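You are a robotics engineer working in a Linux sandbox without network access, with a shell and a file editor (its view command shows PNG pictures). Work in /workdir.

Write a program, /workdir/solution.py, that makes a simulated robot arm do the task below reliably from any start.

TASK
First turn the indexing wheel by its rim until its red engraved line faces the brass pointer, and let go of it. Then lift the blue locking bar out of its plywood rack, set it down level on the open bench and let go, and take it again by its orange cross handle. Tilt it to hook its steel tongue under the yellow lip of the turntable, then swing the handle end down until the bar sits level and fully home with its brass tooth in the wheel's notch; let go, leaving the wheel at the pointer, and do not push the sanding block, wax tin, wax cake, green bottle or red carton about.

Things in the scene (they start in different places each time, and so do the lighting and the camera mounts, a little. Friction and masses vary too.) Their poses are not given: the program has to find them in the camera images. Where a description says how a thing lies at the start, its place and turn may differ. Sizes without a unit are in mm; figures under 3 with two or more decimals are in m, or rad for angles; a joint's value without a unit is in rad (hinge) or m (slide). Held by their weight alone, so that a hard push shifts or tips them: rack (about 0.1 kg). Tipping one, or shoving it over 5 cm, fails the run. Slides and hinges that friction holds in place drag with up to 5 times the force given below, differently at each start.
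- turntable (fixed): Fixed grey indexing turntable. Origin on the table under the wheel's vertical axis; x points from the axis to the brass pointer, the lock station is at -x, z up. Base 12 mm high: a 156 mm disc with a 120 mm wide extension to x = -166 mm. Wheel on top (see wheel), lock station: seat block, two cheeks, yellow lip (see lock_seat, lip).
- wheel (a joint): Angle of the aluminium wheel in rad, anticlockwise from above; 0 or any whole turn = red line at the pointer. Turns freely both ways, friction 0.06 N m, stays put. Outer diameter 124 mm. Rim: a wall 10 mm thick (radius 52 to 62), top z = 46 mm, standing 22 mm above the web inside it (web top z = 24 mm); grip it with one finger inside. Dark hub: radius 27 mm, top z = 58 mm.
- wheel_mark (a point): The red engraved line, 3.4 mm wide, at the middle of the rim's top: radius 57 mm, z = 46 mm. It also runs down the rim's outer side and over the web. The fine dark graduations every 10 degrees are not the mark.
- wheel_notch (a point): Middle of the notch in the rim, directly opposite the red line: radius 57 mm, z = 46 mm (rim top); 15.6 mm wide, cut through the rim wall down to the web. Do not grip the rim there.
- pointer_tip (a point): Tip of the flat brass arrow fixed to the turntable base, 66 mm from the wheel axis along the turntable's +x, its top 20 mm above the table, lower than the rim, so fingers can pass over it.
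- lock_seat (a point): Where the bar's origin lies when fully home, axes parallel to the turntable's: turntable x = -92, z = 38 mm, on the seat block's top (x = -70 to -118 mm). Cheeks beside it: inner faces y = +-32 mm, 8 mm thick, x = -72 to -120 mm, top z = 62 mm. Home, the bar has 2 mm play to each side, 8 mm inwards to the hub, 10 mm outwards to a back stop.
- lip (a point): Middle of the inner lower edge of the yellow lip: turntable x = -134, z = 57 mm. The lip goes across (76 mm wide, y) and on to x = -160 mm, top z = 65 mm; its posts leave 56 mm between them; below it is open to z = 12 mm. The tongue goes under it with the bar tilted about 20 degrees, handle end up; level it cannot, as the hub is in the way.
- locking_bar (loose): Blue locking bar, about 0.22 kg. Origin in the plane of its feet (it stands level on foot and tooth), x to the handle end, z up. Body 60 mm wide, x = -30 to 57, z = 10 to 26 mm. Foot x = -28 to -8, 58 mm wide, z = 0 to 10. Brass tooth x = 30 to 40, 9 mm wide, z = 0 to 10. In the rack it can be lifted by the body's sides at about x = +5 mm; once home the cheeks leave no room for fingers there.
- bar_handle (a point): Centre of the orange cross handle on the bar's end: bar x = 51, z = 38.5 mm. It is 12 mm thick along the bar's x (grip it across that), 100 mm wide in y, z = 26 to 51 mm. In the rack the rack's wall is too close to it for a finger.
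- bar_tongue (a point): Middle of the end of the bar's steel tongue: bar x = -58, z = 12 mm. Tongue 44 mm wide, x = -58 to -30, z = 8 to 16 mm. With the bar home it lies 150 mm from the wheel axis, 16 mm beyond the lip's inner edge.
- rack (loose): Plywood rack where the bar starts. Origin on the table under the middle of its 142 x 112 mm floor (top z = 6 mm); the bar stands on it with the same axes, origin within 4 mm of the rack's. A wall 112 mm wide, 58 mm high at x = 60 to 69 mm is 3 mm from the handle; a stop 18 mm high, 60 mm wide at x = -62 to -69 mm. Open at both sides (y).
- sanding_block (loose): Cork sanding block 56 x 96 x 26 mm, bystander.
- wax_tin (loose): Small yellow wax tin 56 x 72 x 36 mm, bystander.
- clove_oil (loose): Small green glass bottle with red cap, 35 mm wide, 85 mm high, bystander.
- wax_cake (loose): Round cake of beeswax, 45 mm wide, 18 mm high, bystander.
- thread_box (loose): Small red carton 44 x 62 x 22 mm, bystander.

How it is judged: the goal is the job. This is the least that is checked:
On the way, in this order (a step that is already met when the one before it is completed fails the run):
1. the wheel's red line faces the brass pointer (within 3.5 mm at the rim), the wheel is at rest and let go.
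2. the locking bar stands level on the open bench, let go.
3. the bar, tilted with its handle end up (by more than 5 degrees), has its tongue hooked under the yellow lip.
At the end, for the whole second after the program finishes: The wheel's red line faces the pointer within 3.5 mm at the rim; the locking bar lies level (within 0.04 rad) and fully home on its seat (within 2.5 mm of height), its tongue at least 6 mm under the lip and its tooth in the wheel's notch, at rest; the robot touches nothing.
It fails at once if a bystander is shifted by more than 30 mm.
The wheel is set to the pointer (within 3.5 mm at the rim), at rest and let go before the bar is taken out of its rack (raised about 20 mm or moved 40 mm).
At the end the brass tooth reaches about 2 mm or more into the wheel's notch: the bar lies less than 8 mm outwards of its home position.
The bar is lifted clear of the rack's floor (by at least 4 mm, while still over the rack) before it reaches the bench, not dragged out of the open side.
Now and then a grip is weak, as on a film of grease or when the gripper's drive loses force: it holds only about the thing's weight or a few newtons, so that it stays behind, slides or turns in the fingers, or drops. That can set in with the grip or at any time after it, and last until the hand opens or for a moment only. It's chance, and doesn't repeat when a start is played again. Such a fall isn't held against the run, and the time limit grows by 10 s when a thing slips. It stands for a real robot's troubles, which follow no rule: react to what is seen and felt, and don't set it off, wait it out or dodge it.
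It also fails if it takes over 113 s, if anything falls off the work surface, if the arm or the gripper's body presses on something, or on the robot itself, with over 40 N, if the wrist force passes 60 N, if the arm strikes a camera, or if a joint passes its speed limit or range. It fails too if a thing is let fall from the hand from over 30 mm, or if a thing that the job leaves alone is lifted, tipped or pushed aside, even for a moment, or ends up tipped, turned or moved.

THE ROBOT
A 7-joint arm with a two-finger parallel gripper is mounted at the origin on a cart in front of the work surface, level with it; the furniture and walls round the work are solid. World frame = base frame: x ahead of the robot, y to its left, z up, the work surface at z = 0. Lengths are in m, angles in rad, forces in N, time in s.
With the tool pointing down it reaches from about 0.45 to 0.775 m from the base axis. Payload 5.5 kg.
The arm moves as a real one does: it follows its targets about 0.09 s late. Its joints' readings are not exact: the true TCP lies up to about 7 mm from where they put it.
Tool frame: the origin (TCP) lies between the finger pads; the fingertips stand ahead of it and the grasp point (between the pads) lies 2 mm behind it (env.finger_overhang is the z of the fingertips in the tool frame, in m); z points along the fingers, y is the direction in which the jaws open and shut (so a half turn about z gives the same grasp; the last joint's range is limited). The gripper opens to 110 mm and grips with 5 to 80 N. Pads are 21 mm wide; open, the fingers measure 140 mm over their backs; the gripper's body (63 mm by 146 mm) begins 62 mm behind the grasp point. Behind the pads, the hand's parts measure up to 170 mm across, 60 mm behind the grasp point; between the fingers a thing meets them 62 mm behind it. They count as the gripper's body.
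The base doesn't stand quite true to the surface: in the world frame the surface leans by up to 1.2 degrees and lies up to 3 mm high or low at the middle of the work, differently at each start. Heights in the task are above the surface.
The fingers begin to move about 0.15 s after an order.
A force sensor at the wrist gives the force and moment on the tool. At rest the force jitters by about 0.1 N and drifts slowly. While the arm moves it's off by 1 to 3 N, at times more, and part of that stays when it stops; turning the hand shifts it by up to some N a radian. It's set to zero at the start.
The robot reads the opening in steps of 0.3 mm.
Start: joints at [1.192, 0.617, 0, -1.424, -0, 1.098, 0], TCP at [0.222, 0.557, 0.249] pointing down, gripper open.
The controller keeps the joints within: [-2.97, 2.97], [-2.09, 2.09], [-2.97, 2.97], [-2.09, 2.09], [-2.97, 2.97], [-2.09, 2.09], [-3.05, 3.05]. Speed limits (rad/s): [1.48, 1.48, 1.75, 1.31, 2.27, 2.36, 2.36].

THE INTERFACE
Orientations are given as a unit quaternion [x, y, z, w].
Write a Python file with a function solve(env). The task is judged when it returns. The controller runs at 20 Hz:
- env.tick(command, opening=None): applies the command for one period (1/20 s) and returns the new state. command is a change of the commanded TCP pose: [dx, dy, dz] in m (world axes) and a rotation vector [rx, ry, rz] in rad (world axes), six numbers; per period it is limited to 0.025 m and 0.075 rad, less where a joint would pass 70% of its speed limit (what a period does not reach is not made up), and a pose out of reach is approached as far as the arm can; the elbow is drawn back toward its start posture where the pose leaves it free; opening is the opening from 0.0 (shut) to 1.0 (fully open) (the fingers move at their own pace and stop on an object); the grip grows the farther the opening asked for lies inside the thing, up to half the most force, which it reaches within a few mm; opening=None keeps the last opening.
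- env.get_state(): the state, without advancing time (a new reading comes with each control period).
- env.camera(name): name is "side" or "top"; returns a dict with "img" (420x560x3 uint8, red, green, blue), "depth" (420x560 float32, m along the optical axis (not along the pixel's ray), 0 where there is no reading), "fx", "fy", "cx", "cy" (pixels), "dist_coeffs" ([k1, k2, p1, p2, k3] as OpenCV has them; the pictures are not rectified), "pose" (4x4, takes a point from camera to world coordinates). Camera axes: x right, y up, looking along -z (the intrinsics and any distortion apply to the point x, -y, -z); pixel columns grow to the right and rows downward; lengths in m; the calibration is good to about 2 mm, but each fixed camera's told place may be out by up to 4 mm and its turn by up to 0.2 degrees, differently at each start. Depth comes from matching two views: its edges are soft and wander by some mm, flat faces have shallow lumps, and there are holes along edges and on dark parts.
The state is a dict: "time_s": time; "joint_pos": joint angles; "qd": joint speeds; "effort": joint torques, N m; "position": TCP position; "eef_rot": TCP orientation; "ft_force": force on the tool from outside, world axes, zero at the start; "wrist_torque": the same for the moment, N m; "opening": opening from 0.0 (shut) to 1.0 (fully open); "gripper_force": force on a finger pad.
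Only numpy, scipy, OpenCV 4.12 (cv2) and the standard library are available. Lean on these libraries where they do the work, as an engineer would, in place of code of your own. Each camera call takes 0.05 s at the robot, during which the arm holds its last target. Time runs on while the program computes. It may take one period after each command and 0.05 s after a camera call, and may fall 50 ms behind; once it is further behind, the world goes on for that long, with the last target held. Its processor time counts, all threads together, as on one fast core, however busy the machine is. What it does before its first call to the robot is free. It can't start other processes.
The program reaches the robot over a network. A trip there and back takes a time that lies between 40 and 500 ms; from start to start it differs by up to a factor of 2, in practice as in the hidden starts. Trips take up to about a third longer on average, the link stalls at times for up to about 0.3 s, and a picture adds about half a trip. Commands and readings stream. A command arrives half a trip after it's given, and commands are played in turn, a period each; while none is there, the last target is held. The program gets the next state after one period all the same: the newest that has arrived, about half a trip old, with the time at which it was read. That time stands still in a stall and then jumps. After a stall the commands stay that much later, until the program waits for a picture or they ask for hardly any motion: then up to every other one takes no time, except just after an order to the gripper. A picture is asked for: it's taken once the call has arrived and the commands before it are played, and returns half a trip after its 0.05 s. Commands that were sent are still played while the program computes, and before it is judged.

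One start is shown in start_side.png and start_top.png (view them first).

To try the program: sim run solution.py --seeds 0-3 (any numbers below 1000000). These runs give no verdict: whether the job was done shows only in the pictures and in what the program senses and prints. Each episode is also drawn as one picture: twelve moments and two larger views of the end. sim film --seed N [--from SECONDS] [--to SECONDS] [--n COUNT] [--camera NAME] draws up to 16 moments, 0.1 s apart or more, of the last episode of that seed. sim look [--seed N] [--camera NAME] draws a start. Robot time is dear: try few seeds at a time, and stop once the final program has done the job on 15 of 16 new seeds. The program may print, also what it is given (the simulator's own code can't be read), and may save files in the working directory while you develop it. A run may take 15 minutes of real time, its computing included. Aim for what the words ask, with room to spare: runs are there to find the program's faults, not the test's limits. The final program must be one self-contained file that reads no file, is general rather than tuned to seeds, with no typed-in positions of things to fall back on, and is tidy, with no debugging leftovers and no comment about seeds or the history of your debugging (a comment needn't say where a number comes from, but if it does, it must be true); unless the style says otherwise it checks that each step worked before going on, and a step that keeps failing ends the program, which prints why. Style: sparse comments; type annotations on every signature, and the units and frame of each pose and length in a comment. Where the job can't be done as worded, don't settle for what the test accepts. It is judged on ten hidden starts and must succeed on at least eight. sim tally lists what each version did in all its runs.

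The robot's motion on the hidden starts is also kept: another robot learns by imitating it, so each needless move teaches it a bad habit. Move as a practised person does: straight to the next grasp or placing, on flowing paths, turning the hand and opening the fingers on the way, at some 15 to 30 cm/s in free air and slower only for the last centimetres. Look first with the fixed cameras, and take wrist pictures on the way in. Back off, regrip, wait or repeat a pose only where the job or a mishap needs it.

View /workdir/start_side.png

View /workdir/start_top.png

```bash
cd /workdir; ls -la; sim --help; sim run --help; sim film --help; sim look --help; nproc; python3 -c "import sys; print(sys.version)"; pip list 2>/dev/null
```

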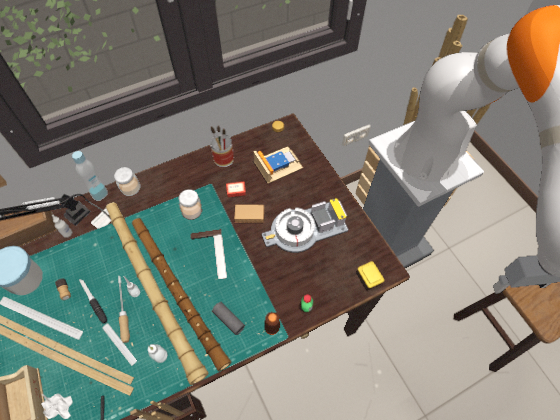

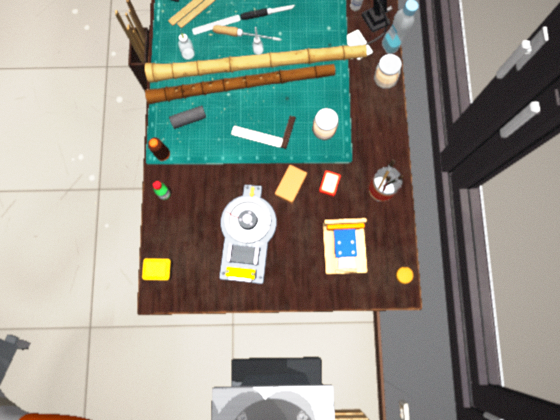

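```text
total 764
drwxr-xr-x  3 agent agent   4096 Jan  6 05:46 .
drwxr-xr-x 23 root  root    4096 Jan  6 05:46 ..
drwxr-xr-x  2 agent agent   4096 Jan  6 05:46 pics
-rw-r--r--  1 agent agent 392877 Jan  1  1970 start_side.png
-rw-r--r--  1 agent agent 376446 Jan  1  1970 start_top.png
usage: sim [-h] {run,look,film,tally} ...

positional arguments:
  {run,look,film,tally}

options:
  -h, --help            show this help message and exit
usage: sim run [-h] [--seeds SEEDS] [--film] program

positional arguments:
  program

options:
  -h, --help     show this help message and exit
  --seeds SEEDS
  --film
usage: sim film [-h] [--seed SEED] [--from START] [--to STOP] [--n N]
                [--camera CAMERA]

options:
  -h, --help       show this help message and exit
  --seed SEED
  --from START
  --to STOP
  --n N
  --camera CAMERA
usage: sim look [-h] [--seed SEED] [--camera CAMERA]

options:
  -h, --help       show this help message and exit
  --seed SEED
  --camera CAMERA
4
3.13.15 (main, Aug  5 2026, 12:25:43) [GCC 15.3.0]
```

```bash
cd /workdir; ls pics; sim tally; for s in 1 2 3; do sim look --seed $s --camera top; done; ls -la pics .; python3 -c "import numpy, scipy, cv2; print(numpy.__version__, scipy.__version__, cv2.__version__)"; python3 -c "import matplotlib"; python3 -c "import mujoco"
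```

```text
no runs yet
picture: /workdir/pics/look_1.png
picture: /workdir/pics/look_2.png
picture: /workdir/pics/look_3.png
.:
total 764
drwxr-xr-x  3 agent agent   4096 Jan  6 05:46 .
drwxr-xr-x 23 root  root    4096 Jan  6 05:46 ..
drwxr-xr-x  2 agent agent   4096 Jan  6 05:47 pics
-rw-r--r--  1 agent agent 392877 Jan  1  1970 start_side.png
-rw-r--r--  1 agent agent 376446 Jan  1  1970 start_top.png

pics:
total 1128
drwxr-xr-x 2 agent agent   4096 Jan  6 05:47 .
drwxr-xr-x 3 agent agent   4096 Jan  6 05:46 ..
-rw-r--r-- 1 agent agent 378890 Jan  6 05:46 look_1.png
-rw-r--r-- 1 agent agent 384626 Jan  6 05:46 look_2.png
-rw-r--r-- 1 agent agent 378101 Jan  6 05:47 look_3.png
2.3.5 1.16.1 4.12.0
Traceback (most recent call last):
  File "<string>", line 1, in <module>
    import matplotlib
ModuleNotFoundError: No module named 'matplotlib'
```

```bash
cd /workdir; mkdir -p data; cat > cap.py <<'EOF'
import numpy as np, pickle, time, os
def solve(env):
    s=env.get_state()
    out={'state':s}
    for n in ('top','side','top','side'):
        c=env.camera(n)
        out.setdefault(n,[]).append(c)
        print(n, env.get_state()['time_s'])
    k=len(os.listdir('/workdir/data'))
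    pickle.dump(out,open(f'/workdir/data/cap{k}.pkl','wb'))
    print(s, env.finger_overhang, [a for a in dir(env) if not a.startswith('_')])
    for n in ('top','side'):
        print({k:v for k,v in out[n][0].items() if k not in('img','depth')})
EOF
sim run cap.py --seeds 0-5; ls data pics
```

View /workdir/pics/look_1.png

View /workdir/pics/look_2.png

View /workdir/pics/look_3.png

```text
seed 0: ran (2.72 s)
  peaks (forces smoothed over 0.04 s; joint_speed as a share of its limit): {'wrist_N': 0.03, 'joint_speed': 0.0}
  printed:
    top 0.2667
    side 0.6
    top 0.975
    side 1.3083
    {'time_s': 0.0, 'joint_pos': array([ 1.19198984e+00,  6.17294525e-01,  1.94380701e-05, -1.42439565e+00,
           -4.24693371e-08,  1.09827301e+00,  1.91205661e-05]), 'qd': array([-0.00216002, -0.00094243, -0.00159973,  0.00014755,  0.00087101,
            0.003544  ,  0.0004224 ]), 'effort': array([-2.97287109e-01, -6.06161997e+01, -6.38136361e-01,  2.47021826e+01,
           -6.50121136e-01, -6.68459618e-03,  9.85732960e-03]), 'position': array([0.22188389, 0.55748502, 0.24851508]), 'eef_rot': array([-5.61330882e-01,  8.27591069e-01,  4.61987688e-04,  6.71109611e-04]), 'ft_force': array([0., 0., 0.]), 'wrist_torque': array([-0.00235467, -0.00152309, -0.0035418 ]), 'gripper_force': 0.0, 'opening': 1.0002533936651583} 0.011 ['IKError', 'camera', 'finger_overhang', 'get_state', 'tick']
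    {'fx': 488.07844530869426, 'fy': 488.07844530869426, 'cx': 280.65628377079474, 'cy': 207.79723193149226, 'dist_coeffs': array([0.00363175, 0.        , 0.        , 0.        , 0.        ]), 'pose': array([[-0.00281864,  0.9770557 , -0.2129653 ,  0.34085833],
           [-0.9999476 , -0.00484974, -0.00901543, -0.0126562 ],
           [-0.0098414 ,  0.21292873,  0.97701817,  1.35159514],
           [ 0.        ,  0.        ,  0.        ,  1.        ]])}
    {'fx': 416.82429578377435, 'fy': 416.82429578377435, 'cx': 275.77129060098423, 'cy': 210.3690888094683, 'dist_coeffs': array([-0.07648981,  0.        ,  0.        ,  0.        ,  0.        ]), 'pose': array([[-8.79802981e-01, -4.04450358e-01,  2.49733101e-01,
             9.30575168e-01],
           [ 4.75338418e-01, -7.48243569e-01,  4.62801198e-01,
             5.80161463e-01],
           [-3.18923799e-04,  5.25881611e-01,  8.50557717e-01,
             1.19194143e+00],
           [ 0.00000000e+00,  0.00000000e+00,  0.00000000e+00,
             1.00000000e+00]])}
seed 1: ran (2.47 s)
  peaks (forces smoothed over 0.04 s; joint_speed as a share of its limit): {'wrist_N': 0.03, 'joint_speed': 0.0}
  printed:
    top 0.2
    side 0.4917
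    top 0.7833
    side 1.0833
    {'time_s': 0.0, 'joint_pos': array([ 1.19200219e+00,  6.17305739e-01,  2.30889247e-06, -1.42440797e+00,
            3.37211087e-06,  1.09830567e+00, -5.26567238e-06]), 'qd': array([-1.83286415e-03, -4.36598309e-05,  2.31248387e-03,  1.99379232e-03,
            1.48079863e-03,  1.83397993e-03,  9.23661644e-04]), 'effort': array([-9.35355055e-01, -6.00068119e+01, -9.32628690e-01,  2.49867391e+01,
           -6.78364045e-01, -6.16107671e-02,  9.66319457e-03]), 'position': array([0.22187923, 0.55746994, 0.24850394]), 'eef_rot': array([-5.61339677e-01,  8.27585131e-01,  4.43364280e-04,  6.49793825e-04]), 'ft_force': array([0., 0., 0.]), 'wrist_torque': array([ 0.00349508, -0.00799659,  0.00236587]), 'gripper_force': 0.0, 'opening': 1.0002533936651583} 0.011 ['IKError', 'camera', 'finger_overhang', 'get_state', 'tick']
    {'fx': 488.07844530869426, 'fy': 488.07844530869426, 'cx': 280.65628377079474, 'cy': 207.79723193149226, 'dist_coeffs': array([0.00363175, 0.        , 0.        , 0.        , 0.        ]), 'pose': array([[-0.01896245,  0.98476204, -0.17287034,  0.36496195],
           [-0.9998026 , -0.01765085,  0.00912139, -0.00758092],
           [ 0.00593109,  0.17300918,  0.98490235,  1.34993265],
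           [ 0.        ,  0.        ,  0.        ,  1.        ]])}
    {'fx': 416.82429578377435, 'fy': 416.82429578377435, 'cx': 275.77129060098423, 'cy': 210.3690888094683, 'dist_coeffs': array([-0.07648981,  0.        ,  0.        ,  0.        ,  0.        ]), 'pose': array([[-0.87349117, -0.4054385 ,  0.26950472,  0.96761106],
           [ 0.48675338, -0.73775218,  0.467753  ,  0.59991232],
           [ 0.00918262,  0.53976045,  0.84176857,  1.19907693],
           [ 0.        ,  0.        ,  0.        ,  1.        ]])}
seed 2: ran (2.95 s)
  peaks (forces smoothed over 0.04 s; joint_speed as a share of its limit): {'wrist_N': 0.03, 'joint_speed': 0.0}
  printed:
    top 0.275
    side 0.7
    top 1.1083
    side 1.5167
    {'time_s': 0.0, 'joint_pos': array([ 1.19201865e+00,  6.17306088e-01,  1.02125164e-05, -1.42439688e+00,
           -9.91247468e-06,  1.09831549e+00,  3.03117492e-06]), 'qd': array([ 0.00128562,  0.00091282,  0.0013323 , -0.00129138,  0.00100572,
            0.00062126,  0.00036302]), 'effort': array([-1.40904183e-01, -6.07499068e+01, -5.75838195e-01,  2.46374107e+01,
           -6.38051389e-01,  7.78280919e-03, -1.66780723e-03]), 'position': array([0.22186984, 0.55747617, 0.24850768]), 'eef_rot': array([-5.61348218e-01,  8.27579337e-01,  4.40629513e-04,  6.52205815e-04]), 'ft_force': array([0., 0., 0.]), 'wrist_torque': array([ 0.00088022,  0.00459219, -0.00250108]), 'gripper_force': 0.0, 'opening': 1.0002533936651583} 0.011 ['IKError', 'camera', 'finger_overhang', 'get_state', 'tick']
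    {'fx': 488.07844530869426, 'fy': 488.07844530869426, 'cx': 280.65628377079474, 'cy': 207.79723193149226, 'dist_coeffs': array([0.00363175, 0.        , 0.        , 0.        , 0.        ]), 'pose': array([[-0.02418197,  0.97725985, -0.21066187,  0.32233197],
           [-0.99948012, -0.02812844, -0.01575697, -0.0346578 ],
           [-0.02132424,  0.21017132,  0.97743199,  1.37071583],
           [ 0.        ,  0.        ,  0.        ,  1.        ]])}
    {'fx': 416.82429578377435, 'fy': 416.82429578377435, 'cx': 275.77129060098423, 'cy': 210.3690888094683, 'dist_coeffs': array([-0.07648981,  0.        ,  0.        ,  0.        ,  0.        ]), 'pose': array([[-0.86723828, -0.43301143,  0.24576182,  0.9479749 ],
           [ 0.49784045, -0.74695172,  0.44070172,  0.57558958],
           [-0.00725667,  0.50454358,  0.86335573,  1.20927788],
           [ 0.        ,  0.        ,  0.        ,  1.        ]])}
seed 3: ran (2.66 s)
  peaks (forces smoothed over 0.04 s; joint_speed as a share of its limit): {'wrist_N': 0.03, 'joint_speed': 0.0}
  printed:
    top 0.2333
    side 0.5833
    top 0.9167
    side 1.2667
    {'time_s': 0.0, 'joint_pos': array([ 1.19200667e+00,  6.17303908e-01, -1.99708217e-06, -1.42439823e+00,
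            1.99859137e-05,  1.09829937e+00,  7.03441732e-06]), 'qd': array([ 1.88077899e-04,  1.20699719e-03, -4.25052075e-04, -1.10322475e-03,
           -4.41080846e-05, -1.24200723e-03,  4.84763565e-05]), 'effort': array([ 9.68215562e-01, -6.06856086e+01, -3.35083602e-02,  2.46501742e+01,
           -5.83700857e-01,  8.40083581e-03,  1.18955888e-02]), 'position': array([0.22187755, 0.55747743, 0.24850852]), 'eef_rot': array([-5.61331861e-01,  8.27590423e-01,  4.53477123e-04,  6.53731682e-04]), 'ft_force': array([0., 0., 0.]), 'wrist_torque': array([-0.00232613, -0.00323374, -0.00494495]), 'gripper_force': 0.0, 'opening': 1.0002533936651583} 0.011 ['IKError', 'camera', 'finger_overhang', 'get_state', 'tick']
    {'fx': 488.07844530869426, 'fy': 488.07844530869426, 'cx': 280.65628377079474, 'cy': 207.79723193149226, 'dist_coeffs': array([0.00363175, 0.        , 0.        , 0.        , 0.        ]), 'pose': array([[-0.01215715,  0.97643302, -0.21547797,  0.31556462],
           [-0.99984966, -0.01453516, -0.00945474, -0.02402883],
           [-0.01236393,  0.21533063,  0.97646293,  1.3597927 ],
           [ 0.        ,  0.        ,  0.        ,  1.        ]])}
    {'fx': 416.82429578377435, 'fy': 416.82429578377435, 'cx': 275.77129060098423, 'cy': 210.3690888094683, 'dist_coeffs': array([-0.07648981,  0.        ,  0.        ,  0.        ,  0.        ]), 'pose': array([[-0.89354275, -0.39090996,  0.22084103,  0.90599118],
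           [ 0.44896895, -0.77481526,  0.445071  ,  0.58204823],
           [-0.00287169,  0.49684073,  0.86783699,  1.20391284],
           [ 0.        ,  0.        ,  0.        ,  1.        ]])}
seed 4: ran (2.37 s)
  peaks (forces smoothed over 0.04 s; joint_speed as a share of its limit): {'wrist_N': 0.04, 'joint_speed': 0.0}
  printed:
    top 0.1833
    side 0.4583
    top 0.7167
    side 1.0
    {'time_s': 0.0, 'joint_pos': array([ 1.19200499e+00,  6.17306295e-01,  6.79989281e-06, -1.42438835e+00,
            6.00334516e-06,  1.09829828e+00, -1.98316911e-05]), 'qd': array([-0.0006632 , -0.00099584, -0.00084294,  0.00034867,  0.00082028,
           -0.00018311,  0.00013843]), 'effort': array([-6.07915503e-01, -6.00116080e+01, -7.87860872e-01,  2.49846449e+01,
           -6.73667085e-01, -5.25645293e-02, -4.30210132e-03]), 'position': array([0.22187878, 0.5574818 , 0.24851061]), 'eef_rot': array([-5.61347878e-01,  8.27579555e-01,  4.52830522e-04,  6.59352529e-04]), 'ft_force': array([0., 0., 0.]), 'wrist_torque': array([ 0.00918484, -0.00659694,  0.00986347]), 'gripper_force': 0.0, 'opening': 1.0002533936651583} 0.011 ['IKError', 'camera', 'finger_overhang', 'get_state', 'tick']
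    {'fx': 488.07844530869426, 'fy': 488.07844530869426, 'cx': 280.65628377079474, 'cy': 207.79723193149226, 'dist_coeffs': array([0.00363175, 0.        , 0.        , 0.        , 0.        ]), 'pose': array([[-0.07021919,  0.97657756, -0.20338521,  0.36023389],
           [-0.9975304 , -0.06905886,  0.01280545, -0.00581095],
           [-0.00154004,  0.20378212,  0.97901505,  1.34927619],
           [ 0.        ,  0.        ,  0.        ,  1.        ]])}
    {'fx': 416.82429578377435, 'fy': 416.82429578377435, 'cx': 275.77129060098423, 'cy': 210.3690888094683, 'dist_coeffs': array([-0.07648981,  0.        ,  0.        ,  0.        ,  0.        ]), 'pose': array([[-0.90546591, -0.34497459,  0.24723271,  0.95096101],
           [ 0.42368308, -0.76898986,  0.47869325,  0.60480485],
           [ 0.02498244,  0.53818874,  0.84245401,  1.20303279],
           [ 0.        ,  0.        ,  0.        ,  1.        ]])}
seed 5: ran (2.65 s)
  peaks (forces smoothed over 0.04 s; joint_speed as a share of its limit): {'wrist_N': 0.05, 'joint_speed': 0.0}
  printed:
    top 0.2333
    side 0.5667
    top 0.8833
    side 1.2417
    {'time_s': 0.0, 'joint_pos': array([ 1.19200771e+00,  6.17293238e-01,  3.54728477e-06, -1.42441697e+00,
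            8.22758136e-06,  1.09828306e+00, -2.34500442e-05]), 'qd': array([-0.00111235, -0.0017302 ,  0.00050963, -0.00020371,  0.00074175,
           -0.00318537, -0.0014121 ]), 'effort': array([-4.24152421e-01, -6.08150693e+01, -7.07382791e-01,  2.45962252e+01,
           -6.59193190e-01,  1.06072349e-02,  1.41377654e-02]), 'position': array([0.2218757 , 0.55747507, 0.24850824]), 'eef_rot': array([-5.61348986e-01,  8.27578803e-01,  4.52775637e-04,  6.59186394e-04]), 'ft_force': array([0., 0., 0.]), 'wrist_torque': array([-0.00077622,  0.00207771,  0.00333059]), 'gripper_force': 0.0, 'opening': 1.0002533936651583} 0.011 ['IKError', 'camera', 'finger_overhang', 'get_state', 'tick']
    {'fx': 488.07844530869426, 'fy': 488.07844530869426, 'cx': 280.65628377079474, 'cy': 207.79723193149226, 'dist_coeffs': array([0.00363175, 0.        , 0.        , 0.        , 0.        ]), 'pose': array([[-0.03486192,  0.97503682, -0.21928943,  0.31872396],
           [-0.99917628, -0.03856529, -0.01262885, -0.03359633],
           [-0.02077055,  0.21866853,  0.97557812,  1.3718494 ],
           [ 0.        ,  0.        ,  0.        ,  1.        ]])}
    {'fx': 416.82429578377435, 'fy': 416.82429578377435, 'cx': 275.77129060098423, 'cy': 210.3690888094683, 'dist_coeffs': array([-0.07648981,  0.        ,  0.        ,  0.        ,  0.        ]), 'pose': array([[-8.47115842e-01, -4.58262707e-01,  2.69053974e-01,
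             9.60188164e-01],
           [ 5.31407511e-01, -7.29657991e-01,  4.30354822e-01,
             5.68057628e-01],
           [-8.98183168e-04,  5.07537690e-01,  8.61629089e-01,
             1.19960645e+00],
           [ 0.00000000e+00,  0.00000000e+00,  0.00000000e+00,
             1.00000000e+00]])}
6 run
data:
cap0.pkl
cap1.pkl
cap2.pkl
cap3.pkl
cap4.pkl
cap5.pkl

pics:
look_1.png
look_2.png
look_3.png
```

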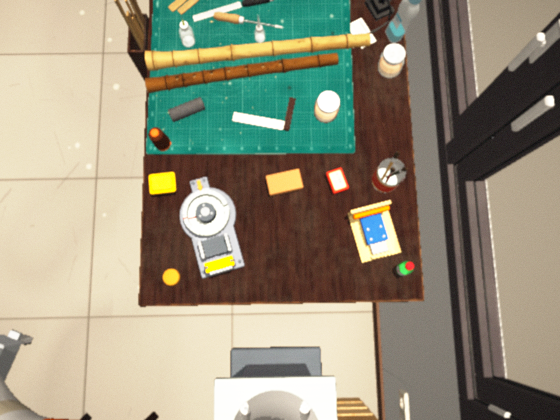

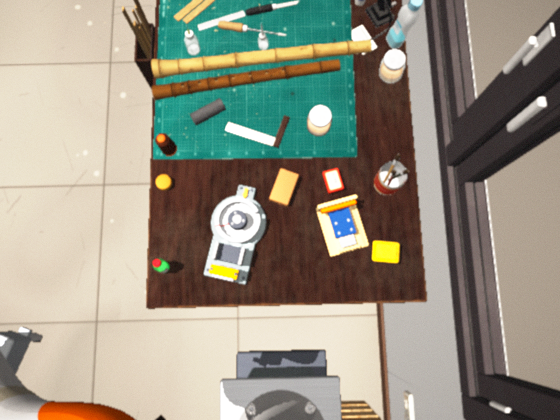

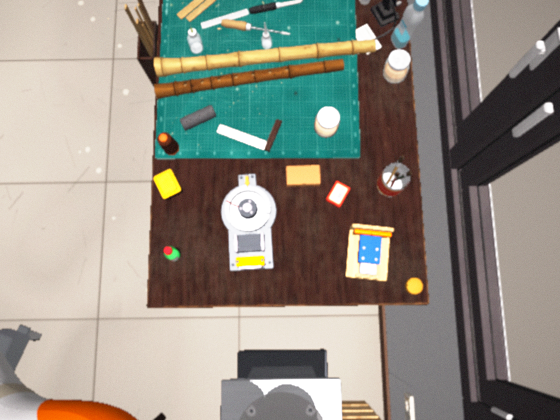

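```bash
cd /workdir; mkdir -p dev; cat > dev/util.py <<'EOF'
import numpy as np, cv2, pickle
def cloud(c):
    h,w=c['depth'].shape
    K=np.array([[c['fx'],0,c['cx']],[0,c['fy'],c['cy']],[0,0,1]])
    u,v=np.meshgrid(np.arange(w),np.arange(h))
    n=cv2.undistortPoints(np.stack([u,v],-1).reshape(-1,1,2).astype(np.float64),K,c['dist_coeffs']).reshape(h,w,2)
    d=c['depth']
    p=np.stack([n[...,0]*d,-n[...,1]*d,-d],-1)
    P=p@c['pose'][:3,:3].T+c['pose'][:3,3]
    P[d<=0]=np.nan
    return P
def proj(c,P):
    p=(P-c['pose'][:3,3])@c['pose'][:3,:3]
    x=p[...,0]/-p[...,2]; y=p[...,1]/p[...,2]
    r2=x*x+y*y; k=1+c['dist_coeffs'][0]*r2
    return np.stack([c['fx']*x*k+c['cx'],c['fy']*y*k+c['cy']],-1)
EOF
cat > dev/v1.py <<'EOF'
import sys; sys.path.insert(0,'dev')
from util import *
k=int(sys.argv[1])
d=pickle.load(open(f'data/cap{k}.pkl','rb'))
rows=[]
for n in('top','side'):
    c=d[n][0]; P=cloud(c)
    uv=proj(c,np.array([[.42,.33,0],[.42,-.33,0],[.8,.33,0],[.8,-.33,0]]))
    m=((uv.min(0)+uv.max(0))/2).astype(int)
    sl=(slice(m[1]-85,m[1]+85),slice(m[0]-110,m[0]+130)) if n=='top' else (slice(m[1]-85,m[1]+85),slice(m[0]-120,m[0]+120))
    im=cv2.resize(c['img'][sl][...,::-1],None,fx=4,fy=4,interpolation=cv2.INTER_CUBIC)
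    z=np.nan_to_num(P[...,2][sl],nan=-1)
    hm=cv2.applyColorMap(np.clip((z+.01)/.08*255,0,255).astype(np.uint8),cv2.COLORMAP_TURBO); hm[z==-1]=0
    rows.append(np.hstack([im,cv2.resize(hm,None,fx=4,fy=4,interpolation=cv2.INTER_NEAREST)]))
    print(n,np.nanstd((cloud(d[n][1])-P)[sl][...,2]), np.nanmedian(np.abs((cloud(d[n][1])-P)[sl][...,2])), np.std(d[n][1]['img'].astype(float)-c['img']))
cv2.imwrite('pics/v.png',np.vstack(rows))
EOF
python3 dev/v1.py 0
```

View /workdir/pics/v.png

```text
top 0.0049044784602150625 0.0031612121999062825 3.192736340431291
side 0.006620072950615006 0.003166116634494953 2.3046465077502862
```

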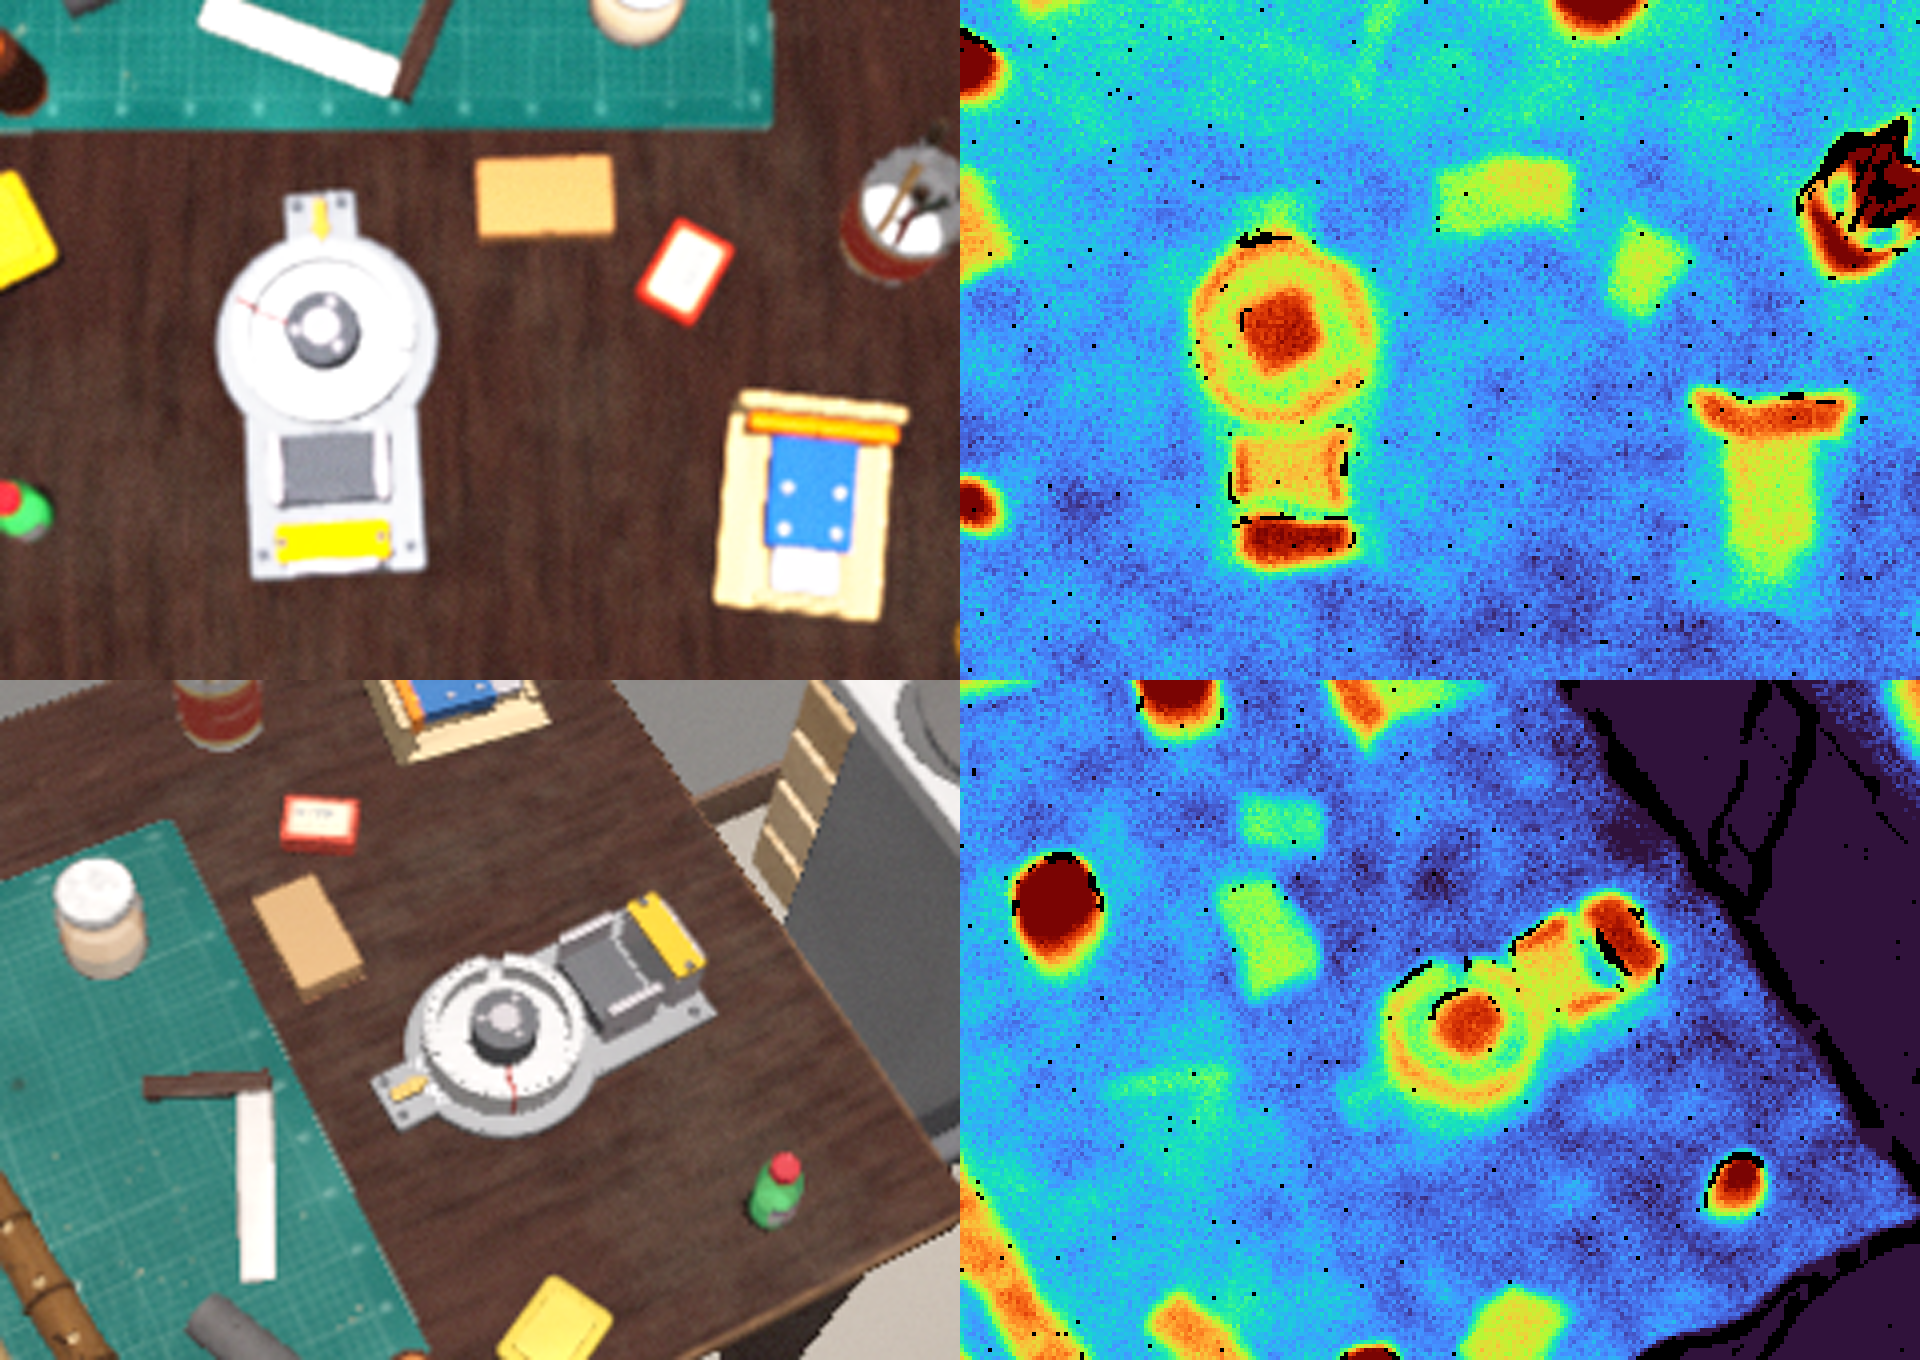

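```bash
cd /workdir; cat > dev/v2.py <<'EOF'
import sys; sys.path.insert(0,'dev')
from util import *
rows=[];rows2=[]
for k in range(6):
    d=pickle.load(open(f'data/cap{k}.pkl','rb'))
    c=d['top'][0]; P=cloud(c); im=c['img'].astype(int)
    ws=(P[...,0]>.4)&(P[...,0]<.8)&(abs(P[...,1])<.35)&(P[...,2]>-.02)
    blue=ws&(im[...,2]>im[...,0]+80)&(im[...,2]>im[...,1]+30)
    lip=ws&(im[...,0]>im[...,2]+120)&(im[...,1]>200)&(P[...,2]>.05)&(P[...,1]>-.05)
    b=np.median(P[blue],0); l=np.median(P[lip],0); print(k,b,l)
    col=[];col2=[]
    for n in('top','side'):
        c=d[n][0]
        m=proj(c,l+[.1,0,-.03]).astype(int)
        col.append(cv2.resize(c['img'][m[1]-55:m[1]+55,m[0]-53:m[0]+53,::-1],None,fx=6,fy=6,interpolation=cv2.INTER_NEAREST))
        m=proj(c,b).astype(int)
        col2.append(cv2.resize(c['img'][m[1]-35:m[1]+35,m[0]-35:m[0]+35,::-1],None,fx=9,fy=9,interpolation=cv2.INTER_NEAREST))
    rows.append(np.vstack(col));rows2.append(np.vstack(col2))
cv2.imwrite('pics/v.png',np.hstack(rows[:3]));cv2.imwrite('pics/v2.png',np.hstack(rows[3:]));cv2.imwrite('pics/v3.png',np.hstack(rows2[3:]))
EOF
python3 dev/v2.py
```

View /workdir/pics/v.png

View /workdir/pics/v2.png

View /workdir/pics/v3.png

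```text
0 [ 0.49007087 -0.25109387  0.03357148] [0.45944249 0.07396106 0.06483899]
1 [ 0.53519054 -0.27124424  0.03166696] [0.44426744 0.14671145 0.06658726]
2 [ 0.56713941 -0.18330625  0.02192874] [0.43455558 0.14419479 0.05964907]
3 [ 0.52065788 -0.14255433  0.03221034] [0.48030208 0.21406225 0.0673898 ]
4 [ 0.55159663 -0.12381379  0.03263197] [0.40411651 0.12694399 0.06031406]
5 [ 0.51236144 -0.30745951  0.01529866] [nan nan nan]
numpy/_core/fromnumeric.py:3860: RuntimeWarning: Mean of empty slice.
  return _methods._mean(a, axis=axis, dtype=dtype,
numpy/_core/_methods.py:136: RuntimeWarning: invalid value encountered in divide
  ret = um.true_divide(
/workdir/dev/v2.py:14: RuntimeWarning: invalid value encountered in cast
  m=proj(c,l+[.1,0,-.03]).astype(int)
/workdir/dev/v2.py:15: RuntimeWarning: overflow encountered in scalar subtract
  col.append(cv2.resize(c['img'][m[1]-55:m[1]+55,m[0]-53:m[0]+53,::-1],None,fx=6,fy=6,interpolation=cv2.INTER_NEAREST))
Traceback (most recent call last):
  File "/workdir/dev/v2.py", line 15, in <module>
    col.append(cv2.resize(c['img'][m[1]-55:m[1]+55,m[0]-53:m[0]+53,::-1],None,fx=6,fy=6,interpolation=cv2.INTER_NEAREST))
               ~~~~~~~~~~^^^^^^^^^^^^^^^^^^^^^^^^^^^^^^^^^^^^^^^^^^^^^^^^^^^^^^^^^^^^^^^^^^^^^^^^^^^^^^^^^^^^^^^^^^^^^^^
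cv2.error: OpenCV(4.12.0) /io/opencv/modules/imgproc/src/resize.cpp:4208: error: (-215:Assertion failed) !ssize.empty() in function 'resize'
```

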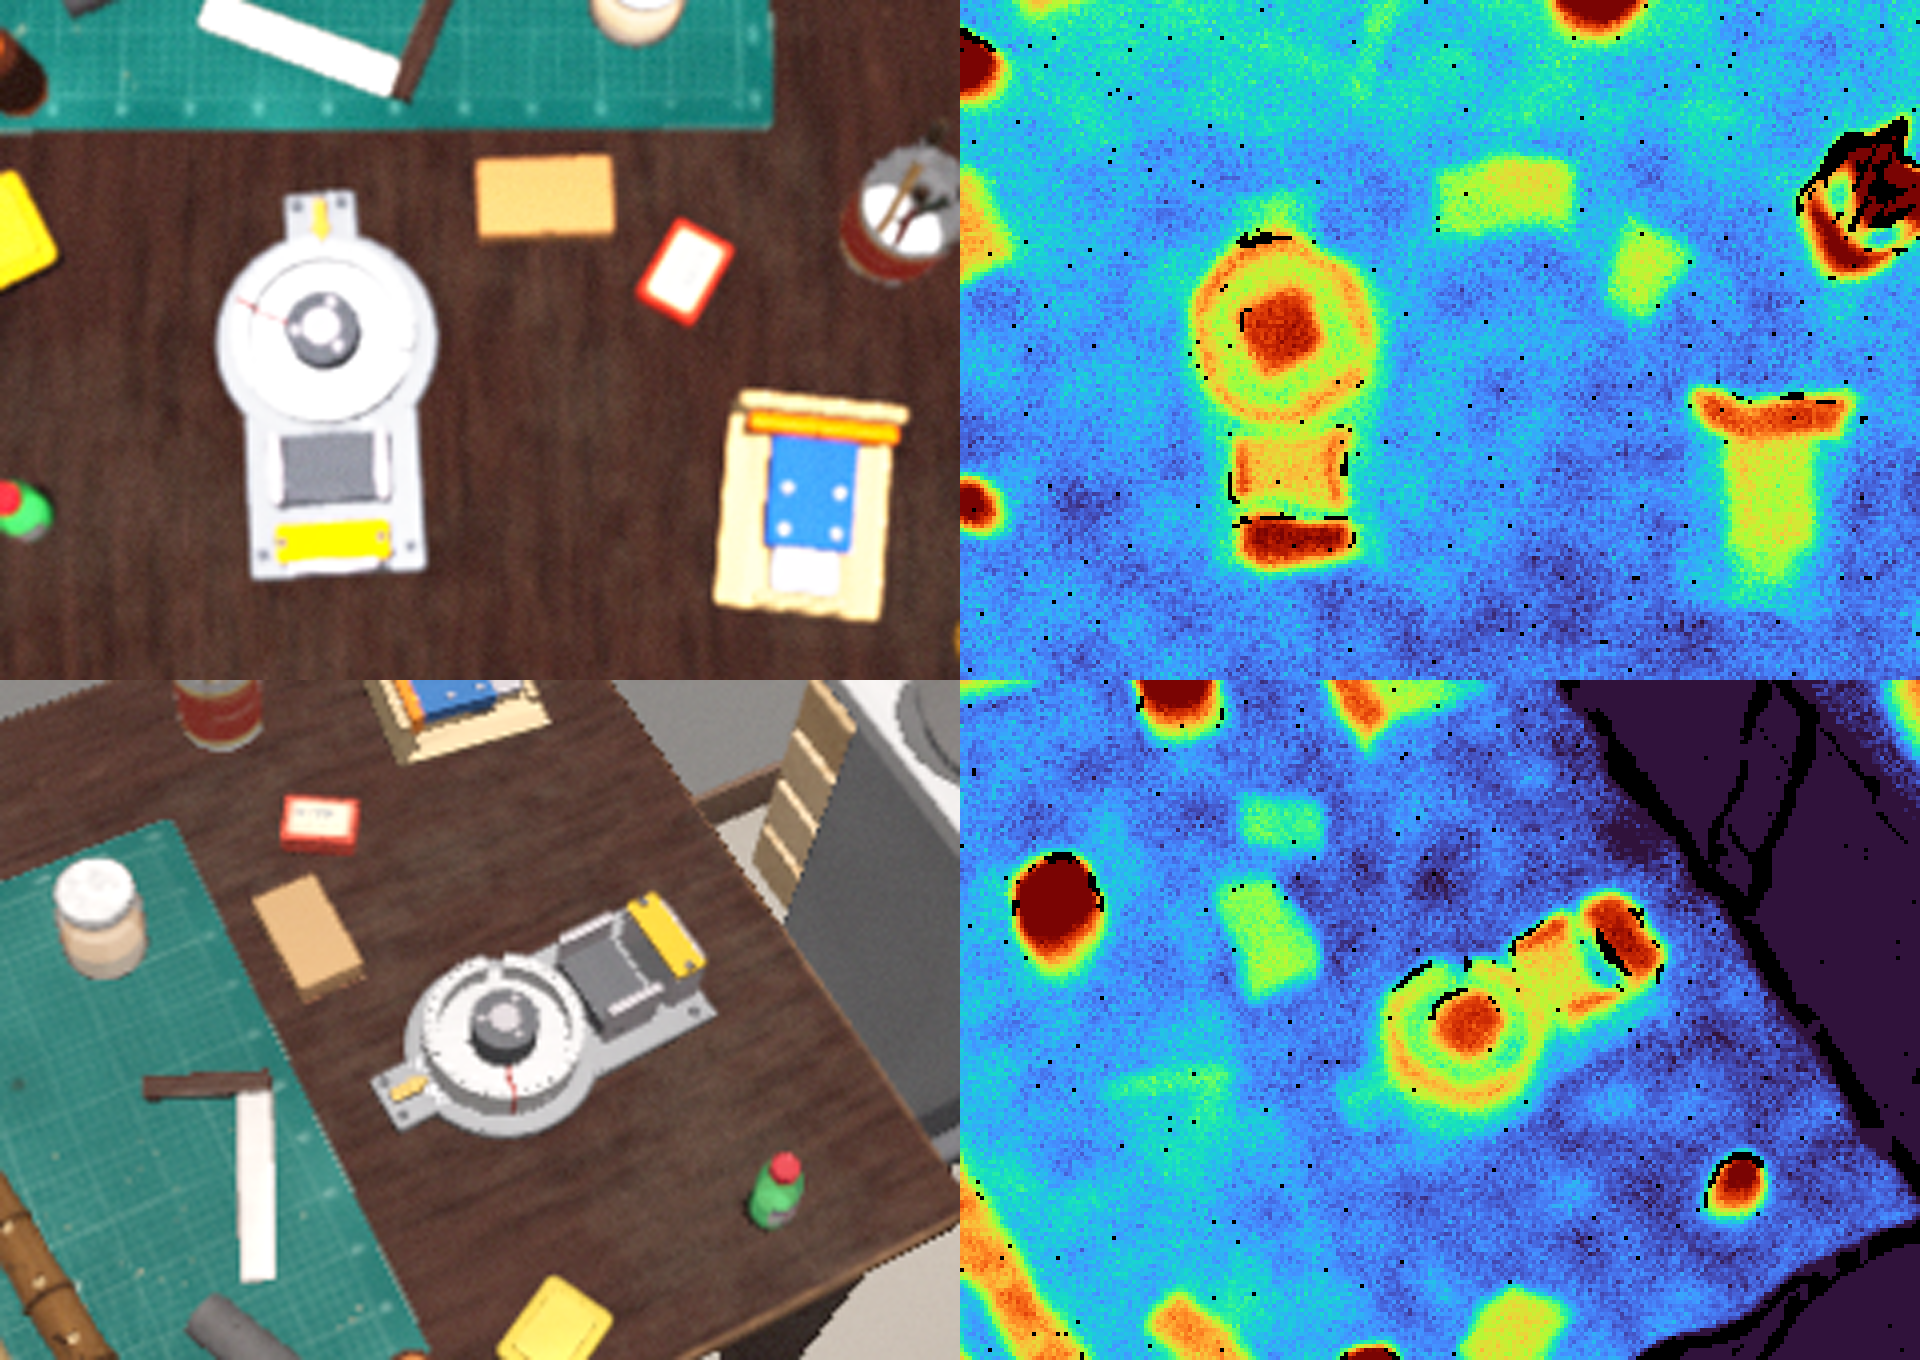

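```text
The path /workdir/pics/v2.png does not exist. Please provide a valid path.
```

```text
The path /workdir/pics/v3.png does not exist. Please provide a valid path.
```

```bash
cd /workdir; sed -i 's/(P\[...,2\]>.05)/(P[...,2]>.04)/; s/im\[...,2\]+120/im[...,2]+80/; s/(im\[...,1\]>200)/(im[...,1]>150)\&(abs(P[...,1])<.25)/' dev/v2.py; python3 dev/v2.py
```

View /workdir/pics/v2.png

View /workdir/pics/v3.png

```text
0 [ 0.49007087 -0.25109387  0.03357148] [0.45942962 0.07204438 0.06379154]
1 [ 0.53519054 -0.27124424  0.03166696] [0.44461696 0.14671145 0.0660365 ]
2 [ 0.56713941 -0.18330625  0.02192874] [0.43579458 0.14230115 0.05829175]
3 [ 0.52065788 -0.14255433  0.03221034] [0.4799263  0.21191845 0.06630844]
4 [ 0.55159663 -0.12381379  0.03263197] [0.40527667 0.12707453 0.05852691]
5 [ 0.51236144 -0.30745951  0.01529866] [nan nan nan]
numpy/_core/fromnumeric.py:3860: RuntimeWarning: Mean of empty slice.
  return _methods._mean(a, axis=axis, dtype=dtype,
numpy/_core/_methods.py:136: RuntimeWarning: invalid value encountered in divide
  ret = um.true_divide(
/workdir/dev/v2.py:14: RuntimeWarning: invalid value encountered in cast
  m=proj(c,l+[.1,0,-.03]).astype(int)
/workdir/dev/v2.py:15: RuntimeWarning: overflow encountered in scalar subtract
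  col.append(cv2.resize(c['img'][m[1]-55:m[1]+55,m[0]-53:m[0]+53,::-1],None,fx=6,fy=6,interpolation=cv2.INTER_NEAREST))
Traceback (most recent call last):
  File "/workdir/dev/v2.py", line 15, in <module>
    col.append(cv2.resize(c['img'][m[1]-55:m[1]+55,m[0]-53:m[0]+53,::-1],None,fx=6,fy=6,interpolation=cv2.INTER_NEAREST))
               ~~~~~~~~~~^^^^^^^^^^^^^^^^^^^^^^^^^^^^^^^^^^^^^^^^^^^^^^^^^^^^^^^^^^^^^^^^^^^^^^^^^^^^^^^^^^^^^^^^^^^^^^^
cv2.error: OpenCV(4.12.0) /io/opencv/modules/imgproc/src/resize.cpp:4208: error: (-215:Assertion failed) !ssize.empty() in function 'resize'
```

```text
The path /workdir/pics/v2.png does not exist. Please provide a valid path.
```

```text
The path /workdir/pics/v3.png does not exist. Please provide a valid path.
```

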